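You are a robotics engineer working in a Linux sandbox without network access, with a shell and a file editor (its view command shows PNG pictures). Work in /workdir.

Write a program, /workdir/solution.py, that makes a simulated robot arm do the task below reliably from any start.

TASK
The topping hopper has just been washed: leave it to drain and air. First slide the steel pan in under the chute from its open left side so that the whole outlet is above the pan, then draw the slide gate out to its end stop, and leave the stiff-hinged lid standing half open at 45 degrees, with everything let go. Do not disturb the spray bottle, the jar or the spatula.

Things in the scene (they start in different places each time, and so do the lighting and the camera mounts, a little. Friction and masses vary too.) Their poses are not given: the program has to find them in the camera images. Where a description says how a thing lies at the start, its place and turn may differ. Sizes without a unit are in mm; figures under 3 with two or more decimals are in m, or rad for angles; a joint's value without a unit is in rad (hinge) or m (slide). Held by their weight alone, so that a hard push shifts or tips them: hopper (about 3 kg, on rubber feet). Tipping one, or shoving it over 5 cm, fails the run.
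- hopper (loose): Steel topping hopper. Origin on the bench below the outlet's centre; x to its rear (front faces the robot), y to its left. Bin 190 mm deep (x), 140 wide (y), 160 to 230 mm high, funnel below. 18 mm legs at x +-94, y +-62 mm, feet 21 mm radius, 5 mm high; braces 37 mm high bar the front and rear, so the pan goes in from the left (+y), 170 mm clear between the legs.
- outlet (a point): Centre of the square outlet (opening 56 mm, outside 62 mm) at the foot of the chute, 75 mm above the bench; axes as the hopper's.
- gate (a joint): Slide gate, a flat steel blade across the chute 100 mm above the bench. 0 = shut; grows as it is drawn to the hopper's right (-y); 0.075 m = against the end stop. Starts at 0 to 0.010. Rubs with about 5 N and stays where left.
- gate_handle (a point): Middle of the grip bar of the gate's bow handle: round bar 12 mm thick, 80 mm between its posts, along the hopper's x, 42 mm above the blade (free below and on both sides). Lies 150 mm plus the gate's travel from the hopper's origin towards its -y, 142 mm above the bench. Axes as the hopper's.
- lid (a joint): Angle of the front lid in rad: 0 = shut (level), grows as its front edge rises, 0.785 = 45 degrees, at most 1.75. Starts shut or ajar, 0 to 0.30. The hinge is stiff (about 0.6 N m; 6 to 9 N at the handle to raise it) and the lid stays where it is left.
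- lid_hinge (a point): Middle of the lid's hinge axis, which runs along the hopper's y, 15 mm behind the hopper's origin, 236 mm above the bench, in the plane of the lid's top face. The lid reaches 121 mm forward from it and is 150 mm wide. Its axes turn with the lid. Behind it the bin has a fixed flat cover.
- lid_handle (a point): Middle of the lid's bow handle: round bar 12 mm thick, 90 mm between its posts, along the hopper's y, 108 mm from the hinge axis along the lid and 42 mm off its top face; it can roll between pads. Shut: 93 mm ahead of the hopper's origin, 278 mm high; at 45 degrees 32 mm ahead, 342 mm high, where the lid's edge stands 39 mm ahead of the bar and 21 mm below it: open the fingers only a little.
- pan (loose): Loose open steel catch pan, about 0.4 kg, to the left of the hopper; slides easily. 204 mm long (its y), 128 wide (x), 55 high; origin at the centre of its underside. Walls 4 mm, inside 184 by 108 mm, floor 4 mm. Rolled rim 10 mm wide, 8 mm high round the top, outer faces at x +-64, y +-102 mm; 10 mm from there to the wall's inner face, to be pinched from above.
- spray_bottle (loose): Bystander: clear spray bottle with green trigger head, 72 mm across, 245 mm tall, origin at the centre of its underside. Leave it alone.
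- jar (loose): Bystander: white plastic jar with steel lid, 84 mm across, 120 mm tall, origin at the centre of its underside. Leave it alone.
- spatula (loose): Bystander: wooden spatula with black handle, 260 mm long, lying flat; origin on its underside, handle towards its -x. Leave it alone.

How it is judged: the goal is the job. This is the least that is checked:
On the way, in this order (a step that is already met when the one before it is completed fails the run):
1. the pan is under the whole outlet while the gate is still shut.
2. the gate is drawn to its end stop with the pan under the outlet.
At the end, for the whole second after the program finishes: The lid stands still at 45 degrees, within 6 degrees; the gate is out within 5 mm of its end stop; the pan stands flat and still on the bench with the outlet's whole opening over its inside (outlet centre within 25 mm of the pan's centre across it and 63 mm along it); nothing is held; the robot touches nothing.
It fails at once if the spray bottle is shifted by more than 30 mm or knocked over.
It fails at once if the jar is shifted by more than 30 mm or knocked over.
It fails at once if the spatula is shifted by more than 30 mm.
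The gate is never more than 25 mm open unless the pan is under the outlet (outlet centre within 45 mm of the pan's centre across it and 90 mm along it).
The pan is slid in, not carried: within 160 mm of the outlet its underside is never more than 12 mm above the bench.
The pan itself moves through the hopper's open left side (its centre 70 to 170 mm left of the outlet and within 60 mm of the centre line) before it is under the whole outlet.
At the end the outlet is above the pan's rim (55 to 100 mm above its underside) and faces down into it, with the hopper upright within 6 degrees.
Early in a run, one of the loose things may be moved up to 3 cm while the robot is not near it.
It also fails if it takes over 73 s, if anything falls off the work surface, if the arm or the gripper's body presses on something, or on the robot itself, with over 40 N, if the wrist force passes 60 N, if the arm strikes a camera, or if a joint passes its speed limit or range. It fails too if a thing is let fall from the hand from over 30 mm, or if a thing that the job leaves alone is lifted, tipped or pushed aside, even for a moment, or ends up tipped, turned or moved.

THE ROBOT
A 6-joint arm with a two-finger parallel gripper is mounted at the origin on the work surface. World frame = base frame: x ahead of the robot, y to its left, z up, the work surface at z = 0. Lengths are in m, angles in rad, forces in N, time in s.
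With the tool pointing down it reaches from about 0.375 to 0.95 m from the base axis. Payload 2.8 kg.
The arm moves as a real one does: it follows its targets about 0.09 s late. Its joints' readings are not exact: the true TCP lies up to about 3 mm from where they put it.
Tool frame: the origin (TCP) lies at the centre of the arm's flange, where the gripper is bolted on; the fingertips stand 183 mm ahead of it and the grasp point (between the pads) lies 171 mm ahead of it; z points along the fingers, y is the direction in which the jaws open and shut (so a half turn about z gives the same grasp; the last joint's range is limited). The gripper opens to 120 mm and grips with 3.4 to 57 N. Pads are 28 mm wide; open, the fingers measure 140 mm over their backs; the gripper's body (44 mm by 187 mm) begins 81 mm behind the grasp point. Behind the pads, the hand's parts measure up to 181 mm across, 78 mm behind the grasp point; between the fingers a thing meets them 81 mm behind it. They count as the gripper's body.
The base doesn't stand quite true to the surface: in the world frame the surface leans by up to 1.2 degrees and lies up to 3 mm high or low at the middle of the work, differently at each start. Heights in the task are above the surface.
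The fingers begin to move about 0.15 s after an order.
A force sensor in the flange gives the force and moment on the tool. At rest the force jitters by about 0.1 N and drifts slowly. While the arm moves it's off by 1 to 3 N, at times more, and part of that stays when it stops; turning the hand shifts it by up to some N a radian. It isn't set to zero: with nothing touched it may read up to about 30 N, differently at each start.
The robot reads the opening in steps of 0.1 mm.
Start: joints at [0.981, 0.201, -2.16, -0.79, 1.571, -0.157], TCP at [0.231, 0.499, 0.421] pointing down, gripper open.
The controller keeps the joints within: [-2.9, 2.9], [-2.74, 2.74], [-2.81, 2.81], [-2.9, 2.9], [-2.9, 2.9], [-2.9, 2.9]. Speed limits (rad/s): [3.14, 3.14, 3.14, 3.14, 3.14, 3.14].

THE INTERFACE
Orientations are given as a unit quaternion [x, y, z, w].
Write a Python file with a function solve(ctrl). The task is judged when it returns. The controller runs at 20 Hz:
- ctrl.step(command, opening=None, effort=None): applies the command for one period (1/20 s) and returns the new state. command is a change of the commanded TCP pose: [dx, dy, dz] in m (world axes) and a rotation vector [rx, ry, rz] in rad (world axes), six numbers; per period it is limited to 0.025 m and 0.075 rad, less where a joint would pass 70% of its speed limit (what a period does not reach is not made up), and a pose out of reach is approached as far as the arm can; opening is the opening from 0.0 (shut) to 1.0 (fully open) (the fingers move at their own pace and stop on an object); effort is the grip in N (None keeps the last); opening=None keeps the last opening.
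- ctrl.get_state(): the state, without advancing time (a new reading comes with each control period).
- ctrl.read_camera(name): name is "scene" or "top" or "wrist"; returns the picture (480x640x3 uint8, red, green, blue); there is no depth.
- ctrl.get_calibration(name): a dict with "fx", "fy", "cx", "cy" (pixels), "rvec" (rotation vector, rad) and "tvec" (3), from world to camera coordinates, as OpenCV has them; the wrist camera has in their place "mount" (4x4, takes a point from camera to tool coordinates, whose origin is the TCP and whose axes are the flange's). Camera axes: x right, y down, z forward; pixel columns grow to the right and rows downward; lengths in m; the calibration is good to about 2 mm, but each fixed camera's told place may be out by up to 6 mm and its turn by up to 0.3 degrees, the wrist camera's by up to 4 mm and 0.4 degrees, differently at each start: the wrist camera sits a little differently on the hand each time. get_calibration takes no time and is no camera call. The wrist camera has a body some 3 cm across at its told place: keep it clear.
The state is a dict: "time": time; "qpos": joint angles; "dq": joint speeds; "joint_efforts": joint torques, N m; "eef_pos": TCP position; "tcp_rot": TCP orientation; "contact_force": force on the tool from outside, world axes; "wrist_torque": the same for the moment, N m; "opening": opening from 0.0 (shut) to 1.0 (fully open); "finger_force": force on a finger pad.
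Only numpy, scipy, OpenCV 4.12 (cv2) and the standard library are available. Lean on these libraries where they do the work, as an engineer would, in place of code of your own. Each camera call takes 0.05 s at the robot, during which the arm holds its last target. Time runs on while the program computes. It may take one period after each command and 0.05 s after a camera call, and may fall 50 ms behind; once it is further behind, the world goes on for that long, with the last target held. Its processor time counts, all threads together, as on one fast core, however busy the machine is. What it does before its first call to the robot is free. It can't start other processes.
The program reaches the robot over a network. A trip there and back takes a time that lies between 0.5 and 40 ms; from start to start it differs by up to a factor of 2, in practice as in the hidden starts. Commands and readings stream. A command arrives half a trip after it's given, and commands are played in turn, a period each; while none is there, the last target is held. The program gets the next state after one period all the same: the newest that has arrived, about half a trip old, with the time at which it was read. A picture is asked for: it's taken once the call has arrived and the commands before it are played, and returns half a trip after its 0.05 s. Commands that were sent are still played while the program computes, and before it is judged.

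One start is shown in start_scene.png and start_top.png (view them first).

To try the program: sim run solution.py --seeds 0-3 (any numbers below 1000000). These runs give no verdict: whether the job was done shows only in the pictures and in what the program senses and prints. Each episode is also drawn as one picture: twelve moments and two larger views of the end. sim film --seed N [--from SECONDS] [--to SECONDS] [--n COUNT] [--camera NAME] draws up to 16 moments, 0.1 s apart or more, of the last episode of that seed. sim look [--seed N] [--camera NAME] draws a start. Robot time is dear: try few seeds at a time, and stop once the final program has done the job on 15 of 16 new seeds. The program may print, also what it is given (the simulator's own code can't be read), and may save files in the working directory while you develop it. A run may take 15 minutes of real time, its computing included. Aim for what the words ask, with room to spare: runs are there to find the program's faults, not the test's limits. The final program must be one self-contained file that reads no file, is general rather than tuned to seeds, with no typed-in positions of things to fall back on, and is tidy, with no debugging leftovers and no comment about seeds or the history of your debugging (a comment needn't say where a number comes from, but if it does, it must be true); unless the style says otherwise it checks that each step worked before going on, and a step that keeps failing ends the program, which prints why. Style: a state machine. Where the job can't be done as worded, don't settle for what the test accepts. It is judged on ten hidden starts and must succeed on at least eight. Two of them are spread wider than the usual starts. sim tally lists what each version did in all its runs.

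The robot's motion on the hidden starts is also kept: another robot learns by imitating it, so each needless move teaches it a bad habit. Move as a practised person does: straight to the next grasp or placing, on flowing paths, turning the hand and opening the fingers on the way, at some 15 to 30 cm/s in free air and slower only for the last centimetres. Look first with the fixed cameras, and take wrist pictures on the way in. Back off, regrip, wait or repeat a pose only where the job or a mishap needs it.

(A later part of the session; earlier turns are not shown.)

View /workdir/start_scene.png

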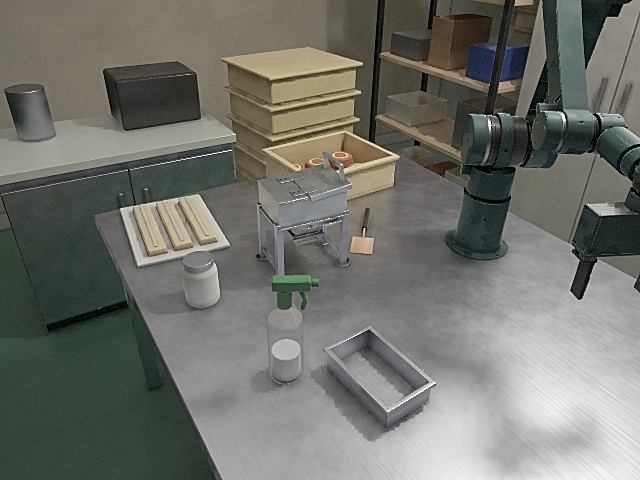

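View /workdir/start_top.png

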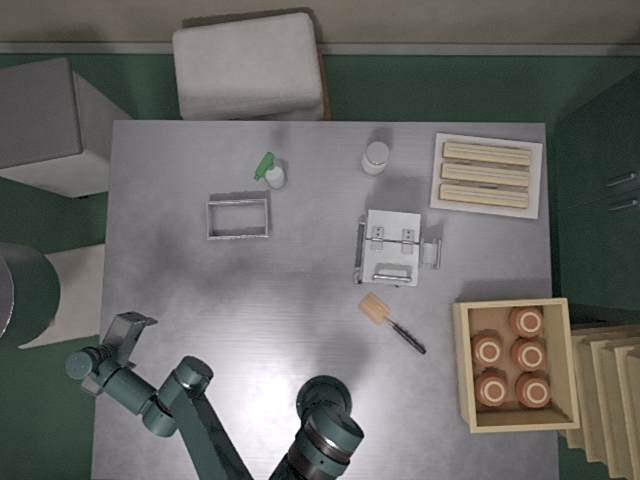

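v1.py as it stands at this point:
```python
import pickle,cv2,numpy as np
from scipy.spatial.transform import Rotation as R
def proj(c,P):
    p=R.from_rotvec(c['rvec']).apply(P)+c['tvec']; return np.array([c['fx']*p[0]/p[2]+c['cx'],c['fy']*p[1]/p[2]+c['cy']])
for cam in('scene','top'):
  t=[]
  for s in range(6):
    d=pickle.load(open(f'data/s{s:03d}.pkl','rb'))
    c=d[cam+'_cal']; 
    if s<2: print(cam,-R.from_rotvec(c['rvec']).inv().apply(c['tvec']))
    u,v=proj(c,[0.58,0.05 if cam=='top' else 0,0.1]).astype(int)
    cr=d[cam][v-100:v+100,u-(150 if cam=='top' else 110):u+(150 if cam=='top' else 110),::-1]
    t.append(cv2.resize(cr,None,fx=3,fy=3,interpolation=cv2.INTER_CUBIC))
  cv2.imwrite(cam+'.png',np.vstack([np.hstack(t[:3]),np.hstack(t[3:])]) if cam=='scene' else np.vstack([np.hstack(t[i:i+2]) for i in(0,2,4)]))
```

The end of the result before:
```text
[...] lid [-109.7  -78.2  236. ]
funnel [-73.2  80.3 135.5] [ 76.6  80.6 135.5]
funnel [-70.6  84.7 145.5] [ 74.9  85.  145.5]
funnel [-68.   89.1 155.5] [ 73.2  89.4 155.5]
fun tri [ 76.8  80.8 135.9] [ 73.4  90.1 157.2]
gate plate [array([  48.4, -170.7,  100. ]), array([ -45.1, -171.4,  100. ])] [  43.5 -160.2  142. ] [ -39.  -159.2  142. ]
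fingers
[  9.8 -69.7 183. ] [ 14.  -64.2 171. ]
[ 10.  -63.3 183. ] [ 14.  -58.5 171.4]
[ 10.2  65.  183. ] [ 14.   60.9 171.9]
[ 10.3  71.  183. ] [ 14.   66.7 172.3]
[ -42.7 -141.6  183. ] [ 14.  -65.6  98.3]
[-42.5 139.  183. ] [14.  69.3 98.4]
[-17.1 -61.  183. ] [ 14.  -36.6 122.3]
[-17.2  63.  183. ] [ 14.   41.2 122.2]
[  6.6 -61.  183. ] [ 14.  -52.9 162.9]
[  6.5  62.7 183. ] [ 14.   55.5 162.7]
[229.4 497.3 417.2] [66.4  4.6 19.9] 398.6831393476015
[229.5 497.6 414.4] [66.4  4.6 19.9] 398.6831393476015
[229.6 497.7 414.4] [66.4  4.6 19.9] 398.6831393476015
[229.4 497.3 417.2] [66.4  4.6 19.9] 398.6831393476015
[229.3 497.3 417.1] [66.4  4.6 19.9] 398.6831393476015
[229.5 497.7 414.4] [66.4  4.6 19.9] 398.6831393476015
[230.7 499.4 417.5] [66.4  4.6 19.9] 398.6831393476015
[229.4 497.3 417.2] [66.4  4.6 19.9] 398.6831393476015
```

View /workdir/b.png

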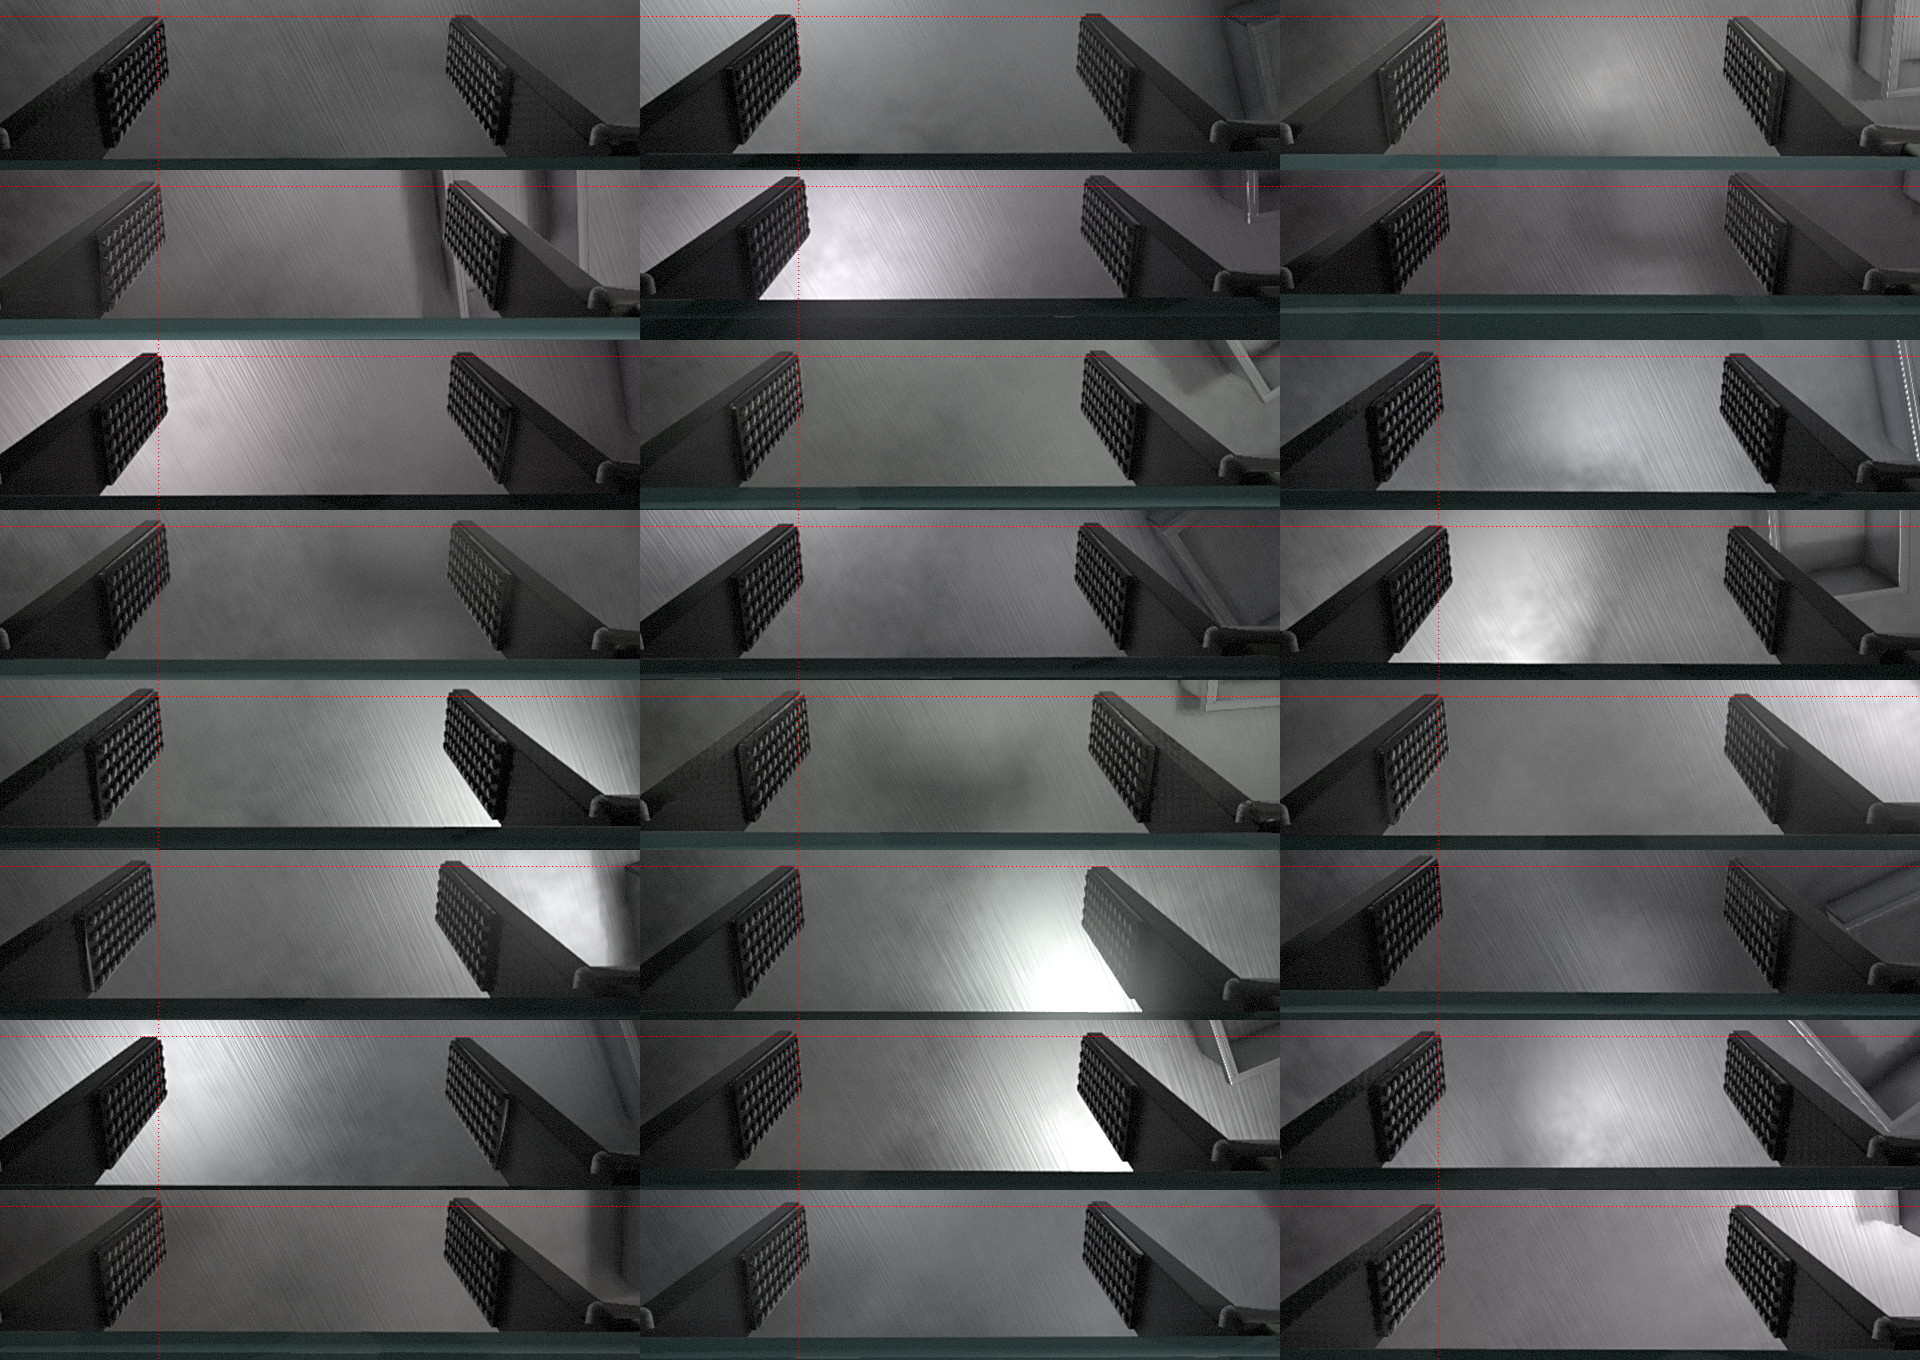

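```bash
cd /workdir; cat > p1_head.py <<'E'
"""Leave the washed topping hopper to drain: pan under the chute, gate drawn, lid at 45 degrees.

Perception fits wire models of the things to the edges in the pictures. One Kalman filter holds
the bench plane, the things' poses and the errors of the three cameras. The job itself is the
state machine in Job, at the end of the file. Units are m, rad, N and s.
"""
import itertools
from collections import deque, namedtuple

import cv2
import numpy as np
from scipy.interpolate import BSpline
from scipy.ndimage import maximum_filter, maximum_filter1d
from scipy.optimize import least_squares
from scipy.spatial.transform import Rotation

cv2.setNumThreads(1)

MM = 1e-3
DEG = np.pi / 180
X, Y, Z = np.eye(3)


class Failure(Exception):
    """A step did not work; the message says why."""


def rot(vector):
    return cv2.Rodrigues(np.asarray(vector, float))[0]


def rotvec(matrix):
    return Rotation.from_matrix(matrix).as_rotvec()


def frame(position=(0, 0, 0), rotation=np.eye(3)):
    t = np.eye(4)
    t[:3, :3], t[:3, 3] = rotation, position
    return t


def apply(t, points):
    return points @ t[:3, :3].T + t[:3, 3]


def norm(v):
    return np.linalg.norm(v, axis=-1)


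def smoothstep(s):
    s = np.clip(s, 0, 1)
    return s * s * (3 - 2 * s)


E
cat > p2_vis.py <<'E'
# ---------------------------------------------------------------- wire models (sizes in mm)

def line(a, b, radius=0.0, piece=12.0):
    """Short edge pieces as rows [start, end, radius]; a radius marks the outline of a rod."""
    ends = np.linspace(a, b, max(1, round(norm(np.subtract(b, a)) / piece)) + 1)
    return np.c_[ends[:-1], ends[1:], np.full(len(ends) - 1, radius)] * MM


def rod(a, b, radius):
    return np.vstack([line(a, b, radius), line(a, b, -radius)])


def rectangle(x0, x1, y0, y1, z):
    corners = [(x0, y0, z), (x1, y0, z), (x1, y1, z), (x0, y1, z)]
    return np.vstack([line(corners[i - 1], corners[i]) for i in range(4)])


def circle(x, y, z, radius, count):
    a = np.linspace(0, 2 * np.pi, count + 1)
    ends = np.c_[x + radius * np.cos(a), y + radius * np.sin(a), np.full(count + 1, z)]
    return np.c_[ends[:-1], ends[1:], np.zeros(count)] * MM


SIDES = (-1, 1)
CORNERS = list(itertools.product(SIDES, SIDES))
LID_HINGE = np.array([15, 0, 236]) * MM
LID_BAR = np.array([-108, 0, 42]) * MM       # in the lid's frame, whose origin is the hinge
GATE_BAR = np.array([0, -150, 142]) * MM     # in the gate's frame, the hopper's when shut

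COVER = np.vstack([rectangle(18.5, 97, -72, 72, 236)]
                  + [rectangle(21, 50, 26.5 * s, 57 * s, 238) for s in SIDES])
LID_TOP = np.vstack([rectangle(-121, -3.5, -75, 75, 0)]
                    + [rectangle(-32, -6, 26.5 * s, 57 * s, 2) for s in SIDES])
RIM = np.vstack([rectangle(-64, 64, -102, 102, 54), rectangle(-54, 54, -92, 92, 55)])
JAR_LID = circle(0, 0, 119, 38, 20)

EDGES = {
    "hopper": np.vstack(
        [COVER]
        + [line((95 * i, 70 * j, 168), (95 * i, 70 * j, 228)) for i, j in CORNERS]
        + [circle(94 * i, 62 * j, 4, 21, 12) for i, j in CORNERS]
        + [line((94 * i + 9 * k, 62 * j + 9 * m, 14), (94 * i + 9 * k, 62 * j + 9 * m, 146), piece=16)
           for i, j in CORNERS for k, m in CORNERS]
        + [line((-73, 89 * s, 157), (73, 89 * s, 157)) for s in SIDES]),
    "lid": np.vstack([LID_TOP, rod((-108, -48, 42), (-108, 48, 42), 6)]
                     + [rod((-108, 45 * s, 6), (-108, 45 * s, 34), 5.5) for s in SIDES]),
    "gate": np.vstack([rod((-42, -150, 142), (42, -150, 142), 6),
                       line((-45, -161, 101), (45, -161, 101))]
                      + [rod((40 * s, -150, 108), (40 * s, -150, 134), 5.5) for s in SIDES]),
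    "pan": np.vstack([RIM, rectangle(-58, 58, -96, 96, 0), rectangle(-54, 54, -92, 92, 4)]),
    "bottle": np.vstack([rod((0, 0, 8), (0, 0, 140), 36), rod((0, 0, 8), (0, 0, 72), 31),
                         circle(0, 0, 76, 31, 16), rod((0, 0, 178), (0, 0, 205), 14)]),
    "jar": np.vstack([JAR_LID, rod((0, 0, 8), (0, 0, 90), 42), circle(0, 0, 2, 42, 20)]),
}

# Boxes (low corner, high corner) that hide the edges behind them.
SOLIDS = {name: np.array(boxes) * MM for name, boxes in {
    "hopper": [[(-94, -69, 150), (94, 69, 234)], [(-72, -87, 150), (72, 87, 156)],
               [(-60, -55, 120), (60, 55, 150)], [(-45, -110, 92), (45, 45, 112)]]
              + [[(94 * i - 8.5, 62 * j - 8.5, 5), (94 * i + 8.5, 62 * j + 8.5, 160)] for i, j in CORNERS],
    "lid": [[(-120, -74, -12), (-4, 74, -1)], [(-113, -50, 38), (-103, 50, 46)]],
    "pan": [[(55 * s - 0.5, -95, 1), (55 * s + 0.5, 95, 52)] for s in SIDES]
           + [[(-57, 93 * s - 0.5, 1), (57, 93 * s + 0.5, 52)] for s in SIDES]
           + [[(59 * s - 4, -101, 47), (59 * s + 4, 101, 52)] for s in SIDES]
           + [[(-63, 97 * s - 4, 47), (63, 97 * s + 4, 52)] for s in SIDES],
    "bottle": [[(-20, -20, 0), (20, 20, 70)], [(-28, -28, 208), (28, 28, 245)]],
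    "jar": [[(-26, -26, 0), (26, 26, 116)]],
}.items()}

HOPPER_PARTS = ("hopper", "lid", "gate")
MAX_GAP = 120 * MM


def hand_edges(gap):
    """The outline of the fingers and the hand's body in the tool frame."""
    h = gap / 2 / MM
    edges = [line((13, -60, 90), (13, 60, 90))]
    for s in SIDES:
        edges += [line((FX, s * (h + FO), 181), (FX, s * (h + FO2), 115), piece=6),
                  line((FX, s * (h + 4), FT), (FX, s * (h + 9), FT), piece=2),
                  line((8, s * (h + FP), 183), (-12, s * (h + FP), 183), piece=5),
                  line((FB, s * h, 180), (FB, s * h, 142), piece=6)]
    edges[0] = line((FH, -50, 90), (FH, 50, 90))
    return np.vstack(edges)
FX, FO, FO2, FT, FP, FB, FH = 11, 10, 10, 183, 1, -16, 13


def hand_solids(gap):
    h = gap / 2 / MM
    fingers = [[(-19, s * (h + 5) - 9, 90), (15, s * (h + 5) + 9, 186)] for s in SIDES]
    return np.array(fingers + [[(-200, -100, 60), (20, 100, 93)]]) * MM


# ---------------------------------------------------------------- perception

# camera: 4x4 from camera to world, or to the tool for the wrist; tool: the tool's pose, if so.
View = namedtuple("View", "name rgb gray intrinsics camera tool gap speed")

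BENCH, HOPPER, LID, GATE, PAN = slice(0, 3), slice(3, 6), 6, 7, slice(8, 11)
POSE = {"hopper": HOPPER, "pan": PAN, "bottle": slice(11, 13), "jar": slice(13, 15)}
CAMERA_ERROR = {"top": slice(15, 21), "scene": slice(21, 27), "wrist": slice(27, 33)}
TOOL_ERROR = slice(33, 39)
STATE_SIZE = 39
BENCH_MIDDLE = np.array([0.55, 0.0])
WORK_AREA = np.array([[0.25, -0.45], [1.0, 0.7]])


def project(view, camera, points):
    p = (points - camera[:3, 3]) @ camera[:3, :3]
    return p[..., :2] / np.maximum(p[..., 2:], 1e-3) * view.intrinsics[:2] + view.intrinsics[2:]


def hidden(eye, points, boxes):
    """Which of the points have one of the boxes between them and the eye."""
    ray = (points - eye)[:, None, None, :] + 1e-9
    t = (boxes - eye) / ray
    enter, leave = t.min(2).max(2), t.max(2).min(2)
    return ((enter < leave) & (enter < 1) & (leave > 0)).any(1)


class World:
    """What is known of the scene: a state vector x and its covariance."""

    def __init__(self):
        self.x = np.zeros(STATE_SIZE)
        self.cov = np.zeros((STATE_SIZE, STATE_SIZE))
        self.random = np.random.default_rng(0)
        self.placed = set()
        self.set(BENCH, 0, [2.5 * MM, 0.6 * DEG, 0.6 * DEG])
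        self.set(LID, 0.15, 0.1)
        self.set(GATE, 5 * MM, 3 * MM)
        for name in ("top", "scene"):
            self.set(CAMERA_ERROR[name], 0, [3.5 * MM] * 3 + [0.17 * DEG] * 3)
        self.set(CAMERA_ERROR["wrist"], 0, [2.2 * MM] * 3 + [0.22 * DEG] * 3)

    def set(self, index, value, sigma):
        """Forget what was known of these states and start from a new guess."""
        index = np.r_[index]
        self.x[index] = value
        self.cov[index, :] = self.cov[:, index] = 0
        self.cov[index, index] = np.square(sigma)

    def loosen(self, index, sigma):
        index = np.r_[index]
        self.cov[index, index] += np.square(sigma)

    def place(self, name, pose, sigma=6 * MM):
        size = len(self.x[POSE[name]])
        self.set(POSE[name], pose[:size], [sigma, sigma, 2 * DEG][:size])
        self.placed.update(HOPPER_PARTS if name == "hopper" else [name])

    def on_bench(self, pose, x=None):
        """The frame of something that stands at pose = (x, y[, yaw]) on the bench."""
        height, *slope = (self.x if x is None else x)[BENCH]
        turn = rot((slope[1], -slope[0], 0))
        if len(pose) > 2:
            turn = turn @ rot(pose[2] * Z)
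        return frame((pose[0], pose[1], height + (pose[:2] - BENCH_MIDDLE) @ slope), turn)

    def frame(self, part, x=None):
        x = self.x if x is None else x
        if part == "lid":
            return self.frame("hopper", x) @ frame(LID_HINGE, rot(x[LID] * Y))
        if part == "gate":
            return self.frame("hopper", x) @ frame(-x[GATE] * Y)
        return self.on_bench(x[POSE[part]], x)

    def tool(self, view, x):
        error = x[TOOL_ERROR]
        return view.tool @ frame(error[:3], rot(error[3:]))

    def camera(self, view, x=None):
        x = self.x if x is None else x
        error = x[CAMERA_ERROR[view.name]]
        camera = view.camera @ frame(error[:3], rot(error[3:]))
        return camera if view.tool is None else self.tool(view, x) @ camera

    def part_to_camera(self, view, part, x):
        t = self.tool(view, x) if part == "hand" else self.frame(part, x)
        return np.linalg.solve(t, self.camera(view, x))

    def back_project(self, view, pixels, height):
        """Where the rays through the pixels meet a level plane."""
        camera = self.camera(view)
        flat = (pixels - view.intrinsics[2:]) / view.intrinsics[:2]
        rays = np.c_[flat, np.ones(len(flat))] @ camera[:3, :3].T
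        return (camera[:3, 3] + rays * (height - camera[2, 3]) / rays[:, 2:])[:, :2]

    def search(self, views, template, area, yaws, cell=3 * MM):
        """The best (x, y, yaw) within the area for a level template of edges."""
        middles = (template[:, :2] + template[:, 3:5]) / 2
        along = template[:, 3:5] - template[:, :2]
        angles = np.arctan2(along[:, 1], along[:, 0])
        pad = int(norm(middles).max() / cell) + 2
        nx, ny = ((area[1] - area[0]) / cell).astype(int) + 1
        origin = area[0] - pad * cell
        height = template[:, 2].mean() + self.on_bench(area.mean(0))[2, 3]
        quad = np.float32([[0, 0], [0, 50], [50, 50], [50, 0]])
        channels = np.zeros((12, nx + 2 * pad, ny + 2 * pad), np.float32)
        for view in views:
            pixels = project(view, self.camera(view), np.c_[origin + quad * cell, [height] * 4])
            warp = cv2.getPerspectiveTransform(quad[:, ::-1].copy(), np.float32(pixels))
            gray = cv2.GaussianBlur(view.gray, (0, 0), 1.5) if view.name == "wrist" else view.gray
            plan = cv2.warpPerspective(gray, warp, channels.shape[:0:-1], borderMode=cv2.BORDER_REPLICATE,
                                       flags=cv2.INTER_LINEAR | cv2.WARP_INVERSE_MAP)
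            gx, gy = cv2.Sobel(plan, -1, 0, 1) / 8, cv2.Sobel(plan, -1, 1, 0) / 8
            square = gx * gx + gy * gy + 0.03 ** 2
            cos2, sin2 = (gy * gy - gx * gx) / square, -2 * gx * gy / square
            for k, channel in enumerate(channels):
                match = np.maximum(cos2 * float(np.cos(k * np.pi / 6)) + sin2 * float(np.sin(k * np.pi / 6)), 0)
                channel += cv2.GaussianBlur(match * match, (0, 0), 1.0) - 0.7 * cv2.blur(match * match, (15, 15))
        best = (-np.inf, None)
        for yaw in yaws:
            cells = np.rint(middles @ rot(yaw * Z)[:2, :2].T / cell).astype(int) + pad
            score = np.zeros((nx, ny), np.float32)
            for k, (i, j) in zip(np.rint((angles + yaw) / np.pi * 12).astype(int) % 12, cells):
                score += channels[k, i:i + nx, j:j + ny]
            peak = np.unravel_index(score.argmax(), score.shape)
            if score[peak] > best[0]:
                best = (score[peak], np.r_[area[0] + np.array(peak) * cell, yaw])
        self.dbg = best[0] / len(middles) / len(views)
        return best[1]

    def visible_edges(self, view, part):
        """End points (n, 2, 3), in the part's frame, of its edge pieces that the view shows."""
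        edges = hand_edges(view.gap) if part == "hand" else EDGES[part]
        camera = self.part_to_camera(view, part, self.x)
        ends = edges[:, :6].reshape(-1, 2, 3)
        side = np.cross(ends[:, 1] - ends[:, 0], ends[:, 0] - camera[:3, 3])
        ends = ends + (side * (edges[:, 6] / norm(side))[:, None])[:, None]
        pixels = project(view, camera, ends)
        size = np.array(view.gray.shape[::-1])
        keep = ((pixels > 6) & (pixels < size - 6)).all((1, 2)) & (norm(pixels[:, 1] - pixels[:, 0]) > 1.5)
        ends = ends[keep]
        if part == "hand":
            return ends
        points, eye = apply(self.frame(part), ends.mean(1)), self.camera(view)[:3, 3]
        blockers = [(self.frame(name), SOLIDS[name]) for name in self.placed if name in SOLIDS]
        if view.tool is not None:
            blockers.append((self.tool(view, self.x), hand_solids(view.gap)))
        keep = np.ones(len(ends), bool)
        for t, boxes in blockers:
            inverse = np.linalg.inv(t)
            keep &= ~hidden(apply(inverse, eye), apply(inverse, points), boxes)
        return ends[keep]

    def measure(self, view, part, reach):
        """Edge strength across each visible piece, and how the state shifts the piece (px)."""
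        ends = self.visible_edges(view, part)
        if not len(ends):
            return np.zeros((0, 4 * reach + 1)), np.zeros((0, STATE_SIZE))
        pixels = project(view, self.part_to_camera(view, part, self.x), ends)
        along = pixels[:, 1] - pixels[:, 0]
        normal = along[:, ::-1] * (1, -1) / norm(along)[:, None]
        steps = np.arange(-2 * reach - 2, 2 * reach + 3) / 2
        spots = pixels[:, None, 0] + along[:, None] * np.linspace(0.1, 0.9, 5)[:, None]
        grid = np.float32(spots[:, :, None] + normal[:, None, None] * steps[:, None])
        profile = cv2.remap(view.gray, grid.reshape(len(ends), -1, 2), None, cv2.INTER_LINEAR,
                            borderMode=cv2.BORDER_REPLICATE).reshape(len(ends), 5, -1).mean(1)
        slope = np.abs(profile[:, 4:] - profile[:, :-4]) / 2

        states = [CAMERA_ERROR[view.name]]
        if part != "hand":
            states += [BENCH, POSE.get(part, HOPPER)] + [TOOL_ERROR] * (view.tool is not None)
            states += {"lid": [LID], "gate": [GATE]}.get(part, [])
        middles = ends.mean(1)
        base = project(view, self.part_to_camera(view, part, self.x), middles)
        jacobian = np.zeros((len(ends), STATE_SIZE))
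        for i in np.r_[tuple(states)]:
            x = self.x.copy()
            x[i] += 1e-5
            moved = project(view, self.part_to_camera(view, part, x), middles)
            jacobian[:, i] = ((moved - base) * normal).sum(1) / 1e-5
        return slope, jacobian

    def fit(self, views, parts):
        """Update the state from the views. A generator, so that the work can be spread over
        control periods; it returns, for each part, the share of its edges that were found."""
        for view in views:
            if view.tool is not None:
                self.set(TOOL_ERROR, 0, [0.7 * MM + 0.015 * view.speed] * 3 + [0.1 * DEG] * 3)
        prior = self.x.copy()
        values, vectors = np.linalg.eigh(self.cov)
        root = vectors * np.sqrt(np.maximum(values, 0))     # x = prior + root @ u, with u ~ N(0, 1)
        u = np.zeros(STATE_SIZE)
        wrist = views[0].tool is not None
        for reach in (24 if wrist else 12, 6):
            blocks = []
            for view, part in itertools.product(views, parts):
                blocks.append(self.measure(view, part, reach))
                yield
            slope, jacobian = (np.vstack(b) for b in zip(*blocks))
            owner = np.repeat(np.tile(parts, len(views)), [len(b[0]) for b in blocks])
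            if len(slope) < 8:
                self.x = prior
                return dict.fromkeys(parts, 0.0)
            strength = slope / (slope + 0.03)
            jacobian = jacobian @ root
            shift = -jacobian @ u
            if reach > 6:
                u = self.best_sample(strength, jacobian, reach)
                yield
            u, information, found = self.refine(strength, jacobian, shift, u, reach)
            self.x = prior + root @ u
        self.cov = root @ np.linalg.solve(information, root.T)
        return {part: found[owner == part].sum() / max(8, (owner == part).sum()) for part in parts}

    def best_sample(self, strength, jacobian, reach):
        """Cross-entropy search of the prior for the state that lays the most pieces on edges."""
        mean, spread = np.zeros(STATE_SIZE), 1.2 * np.eye(STATE_SIZE)
        rows = np.arange(len(strength))[:, None] * strength.shape[1]
        for blur in (reach / 4, reach / 5, reach / 7, reach / 9, reach / 12, reach / 16):
            table = cv2.GaussianBlur(np.float32(strength ** 2), (0, 1), 1.3 * blur)
            table -= table.mean(1, keepdims=True)
            table[:, [0, -1]] = 0
            samples = mean + self.random.standard_normal((400, len(spread))) @ spread
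            column = np.clip(2 * (jacobian @ samples.T + reach) + 0.5, 0, 4 * reach).astype(int)
            seen = samples @ np.linalg.pinv(jacobian, 1e-3).dot(jacobian)
            score = table.ravel()[rows + column].sum(0) - 0.1 * (seen ** 2).sum(1)
            elite = seen[np.argsort(score)[-30:]]
            mean = elite.mean(0)
            spread = np.vstack([(elite - mean) / np.sqrt(len(elite)), 0.4 * spread])
        return mean

    @staticmethod
    def refine(strength, jacobian, shift, u, reach):
        """Robust least squares on the edge peak nearest to each piece."""
        offsets = np.arange(-2 * reach, 2 * reach + 1) / 2
        peaks = strength * (strength >= maximum_filter1d(strength, 3, axis=1))
        peaks[:, [0, -1]] = 0
        rows = np.arange(len(peaks))
        for window in (3.0, 2.5, 2.0, 1.5, 1.5, 1.2):
            expected = jacobian @ u + shift
            merit = peaks * np.exp(-0.5 * ((offsets - expected[:, None]) / window) ** 2)
            pick = merit.argmax(1)
            weight = 0.6 * merit[rows, pick] ** 2
            information = np.eye(len(u)) + jacobian.T @ (weight[:, None] * jacobian)
            u = np.linalg.solve(information, jacobian.T @ (weight * (offsets[pick] - shift)))
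        return u, information, merit[rows, pick] > 0.25

    def coloured_spot(self, view, low, high, height):
        """Bench positions of the pixels of the largest patch of an HSV range in the work area."""
        mask = cv2.inRange(cv2.cvtColor(cv2.blur(view.rgb, (3, 3)), cv2.COLOR_RGB2HSV), low, high)
        count, labels, stats, centres = cv2.connectedComponentsWithStats(mask)
        spots = self.back_project(view, centres[1:], height)
        size = stats[1:, cv2.CC_STAT_AREA] * ((spots > WORK_AREA[0]) & (spots < WORK_AREA[1])).all(1)
        if count < 2 or size.max() < 40:
            return None
        return self.back_project(view, np.argwhere(labels == size.argmax() + 1)[:, ::-1], height)


def finish(generator):
    """Run a generator to its end at once and give what it returns."""
    try:
        while True:
            next(generator)
    except StopIteration as stop:
        return stop.value


def make_view(name, rgb, calibration, tool=None, gap=0.0, speed=0.0):
    gray = cv2.GaussianBlur(np.float32(cv2.cvtColor(rgb, cv2.COLOR_RGB2GRAY)), (0, 0),
                            0.6 if name == "top" else 0.9)
    intrinsics = np.array([calibration[k] for k in ("fx", "fy", "cx", "cy")])
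    if name == "wrist":
        camera = np.array(calibration["mount"])
    else:
        camera = np.linalg.inv(frame(calibration["tvec"], rot(calibration["rvec"])))
    return View(name, rgb, cv2.log(gray + 20), intrinsics, camera, tool, gap, speed)


E
cat > tv.py <<'E'
import pickle,time,sys
exec(open('p1_head.py').read()+open('p2_vis.py').read())
np.set_printoptions(precision=3,suppress=True,linewidth=200)
def toolT(s): return frame(s['eef_pos'],Rotation.from_quat(s['tcp_rot']).as_matrix())
def load(s):
    d=pickle.load(open(f'data/s{s:03d}.pkl','rb'))
    return [make_view(n,d[n],d[n+'_cal'],toolT(d['state']) if n=='wrist' else None,.12) for n in('top','scene','wrist')]
def draw(w,v,parts,k=3,crop=None):
    im=cv2.resize(v.rgb[...,::-1],None,fx=k,fy=k,interpolation=cv2.INTER_CUBIC);al=[]
    for p in parts:
        e=w.visible_edges(v,p); px=(project(v,w.part_to_camera(v,p,w.x),e).mean(1)+.5)*k-.5;al.append(px)
        for q in px: cv2.circle(im,tuple(np.rint(q).astype(int)),1,(0,0,255),-1)
    if crop:
        al=np.vstack(al);c=(al.min(0)+al.max(0))/2
        im=cv2.getRectSubPix(im,crop,tuple(np.rint(c)))
    return im
def grid(t,n,f):
    t=t+[t[0]*0]*(-len(t)%n);cv2.imwrite(f,np.vstack([np.hstack(t[i:i+n]) for i in range(0,len(t),n)]))
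ALL=HOPPER_PARTS+('pan','bottle','jar')
def first(s,verbose=True):
    top,sc,wr=load(s);w=World();t=time.process_time()
    tm=np.vstack([COVER,LID_TOP+np.r_[LID_HINGE,LID_HINGE,0]])
    h=w.search([top,sc],tm,WORK_AREA,np.arange(-45,46,3)*DEG,4*MM);a=w.dbg
    p=w.search([top,sc],RIM,WORK_AREA,np.arange(-60,61,3)*DEG,4*MM);b=w.dbg
    j=w.search([top,sc],JAR_LID,WORK_AREA,[0],4*MM);c=w.dbg
    g=w.coloured_spot(top,(45,90,60),(75,255,255),.225)
    w.place('hopper',h);w.place('pan',p);w.place('jar',j);w.place('bottle',g.mean(0),12*MM)
    t1=time.process_time()
    q={}
    for parts in (HOPPER_PARTS,('pan',),('bottle',),('jar',)): q.update(finish(w.fit([top,sc],parts)))
    H=np.linalg.inv(w.frame('hopper'))
    if verbose: print(s,'%.2f %.2f|%.2f %.2f %.2f'%(t1-t,time.process_time()-t1,a,b,c),np.array(list(q.values())).round(2),w.x[3:8],'pan',(H@w.frame('pan'))[:2,3],'%.0f'%((w.x[10]-w.x[5])/DEG),'bot',(H@w.frame('bottle'))[:2,3],'jar',(H@w.frame('jar'))[:2,3],w.x[:3])
    return w,top,sc,wr
if __name__=='__main__':
    T=[];S=[]
    for s in range(24):
        w,top,sc,wr=first(s);T.append(draw(w,top,ALL,2,(640,400)));S.append(draw(w,sc,ALL,2,(640,640)))
    grid(T[:12],3,'top.png');grid(S[:9],3,'scene.png');grid(T[12:],3,'top2.png')
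E
export OPENBLAS_NUM_THREADS=1; python3 tv.py
```

View /workdir/top.png

View /workdir/scene.png

```text
Traceback (most recent call last):
  File "/workdir/tv.py", line 37, in <module>
    w,top,sc,wr=first(s);T.append(draw(w,top,ALL,2,(640,400)));S.append(draw(w,sc,ALL,2,(640,640)))
                ~~~~~^^^
  File "/workdir/tv.py", line 27, in first
    w.place('hopper',h);w.place('pan',p);w.place('jar',j);w.place('bottle',g.mean(0),12*MM)
                                                                           ^^^^^^
AttributeError: 'NoneType' object has no attribute 'mean'
```

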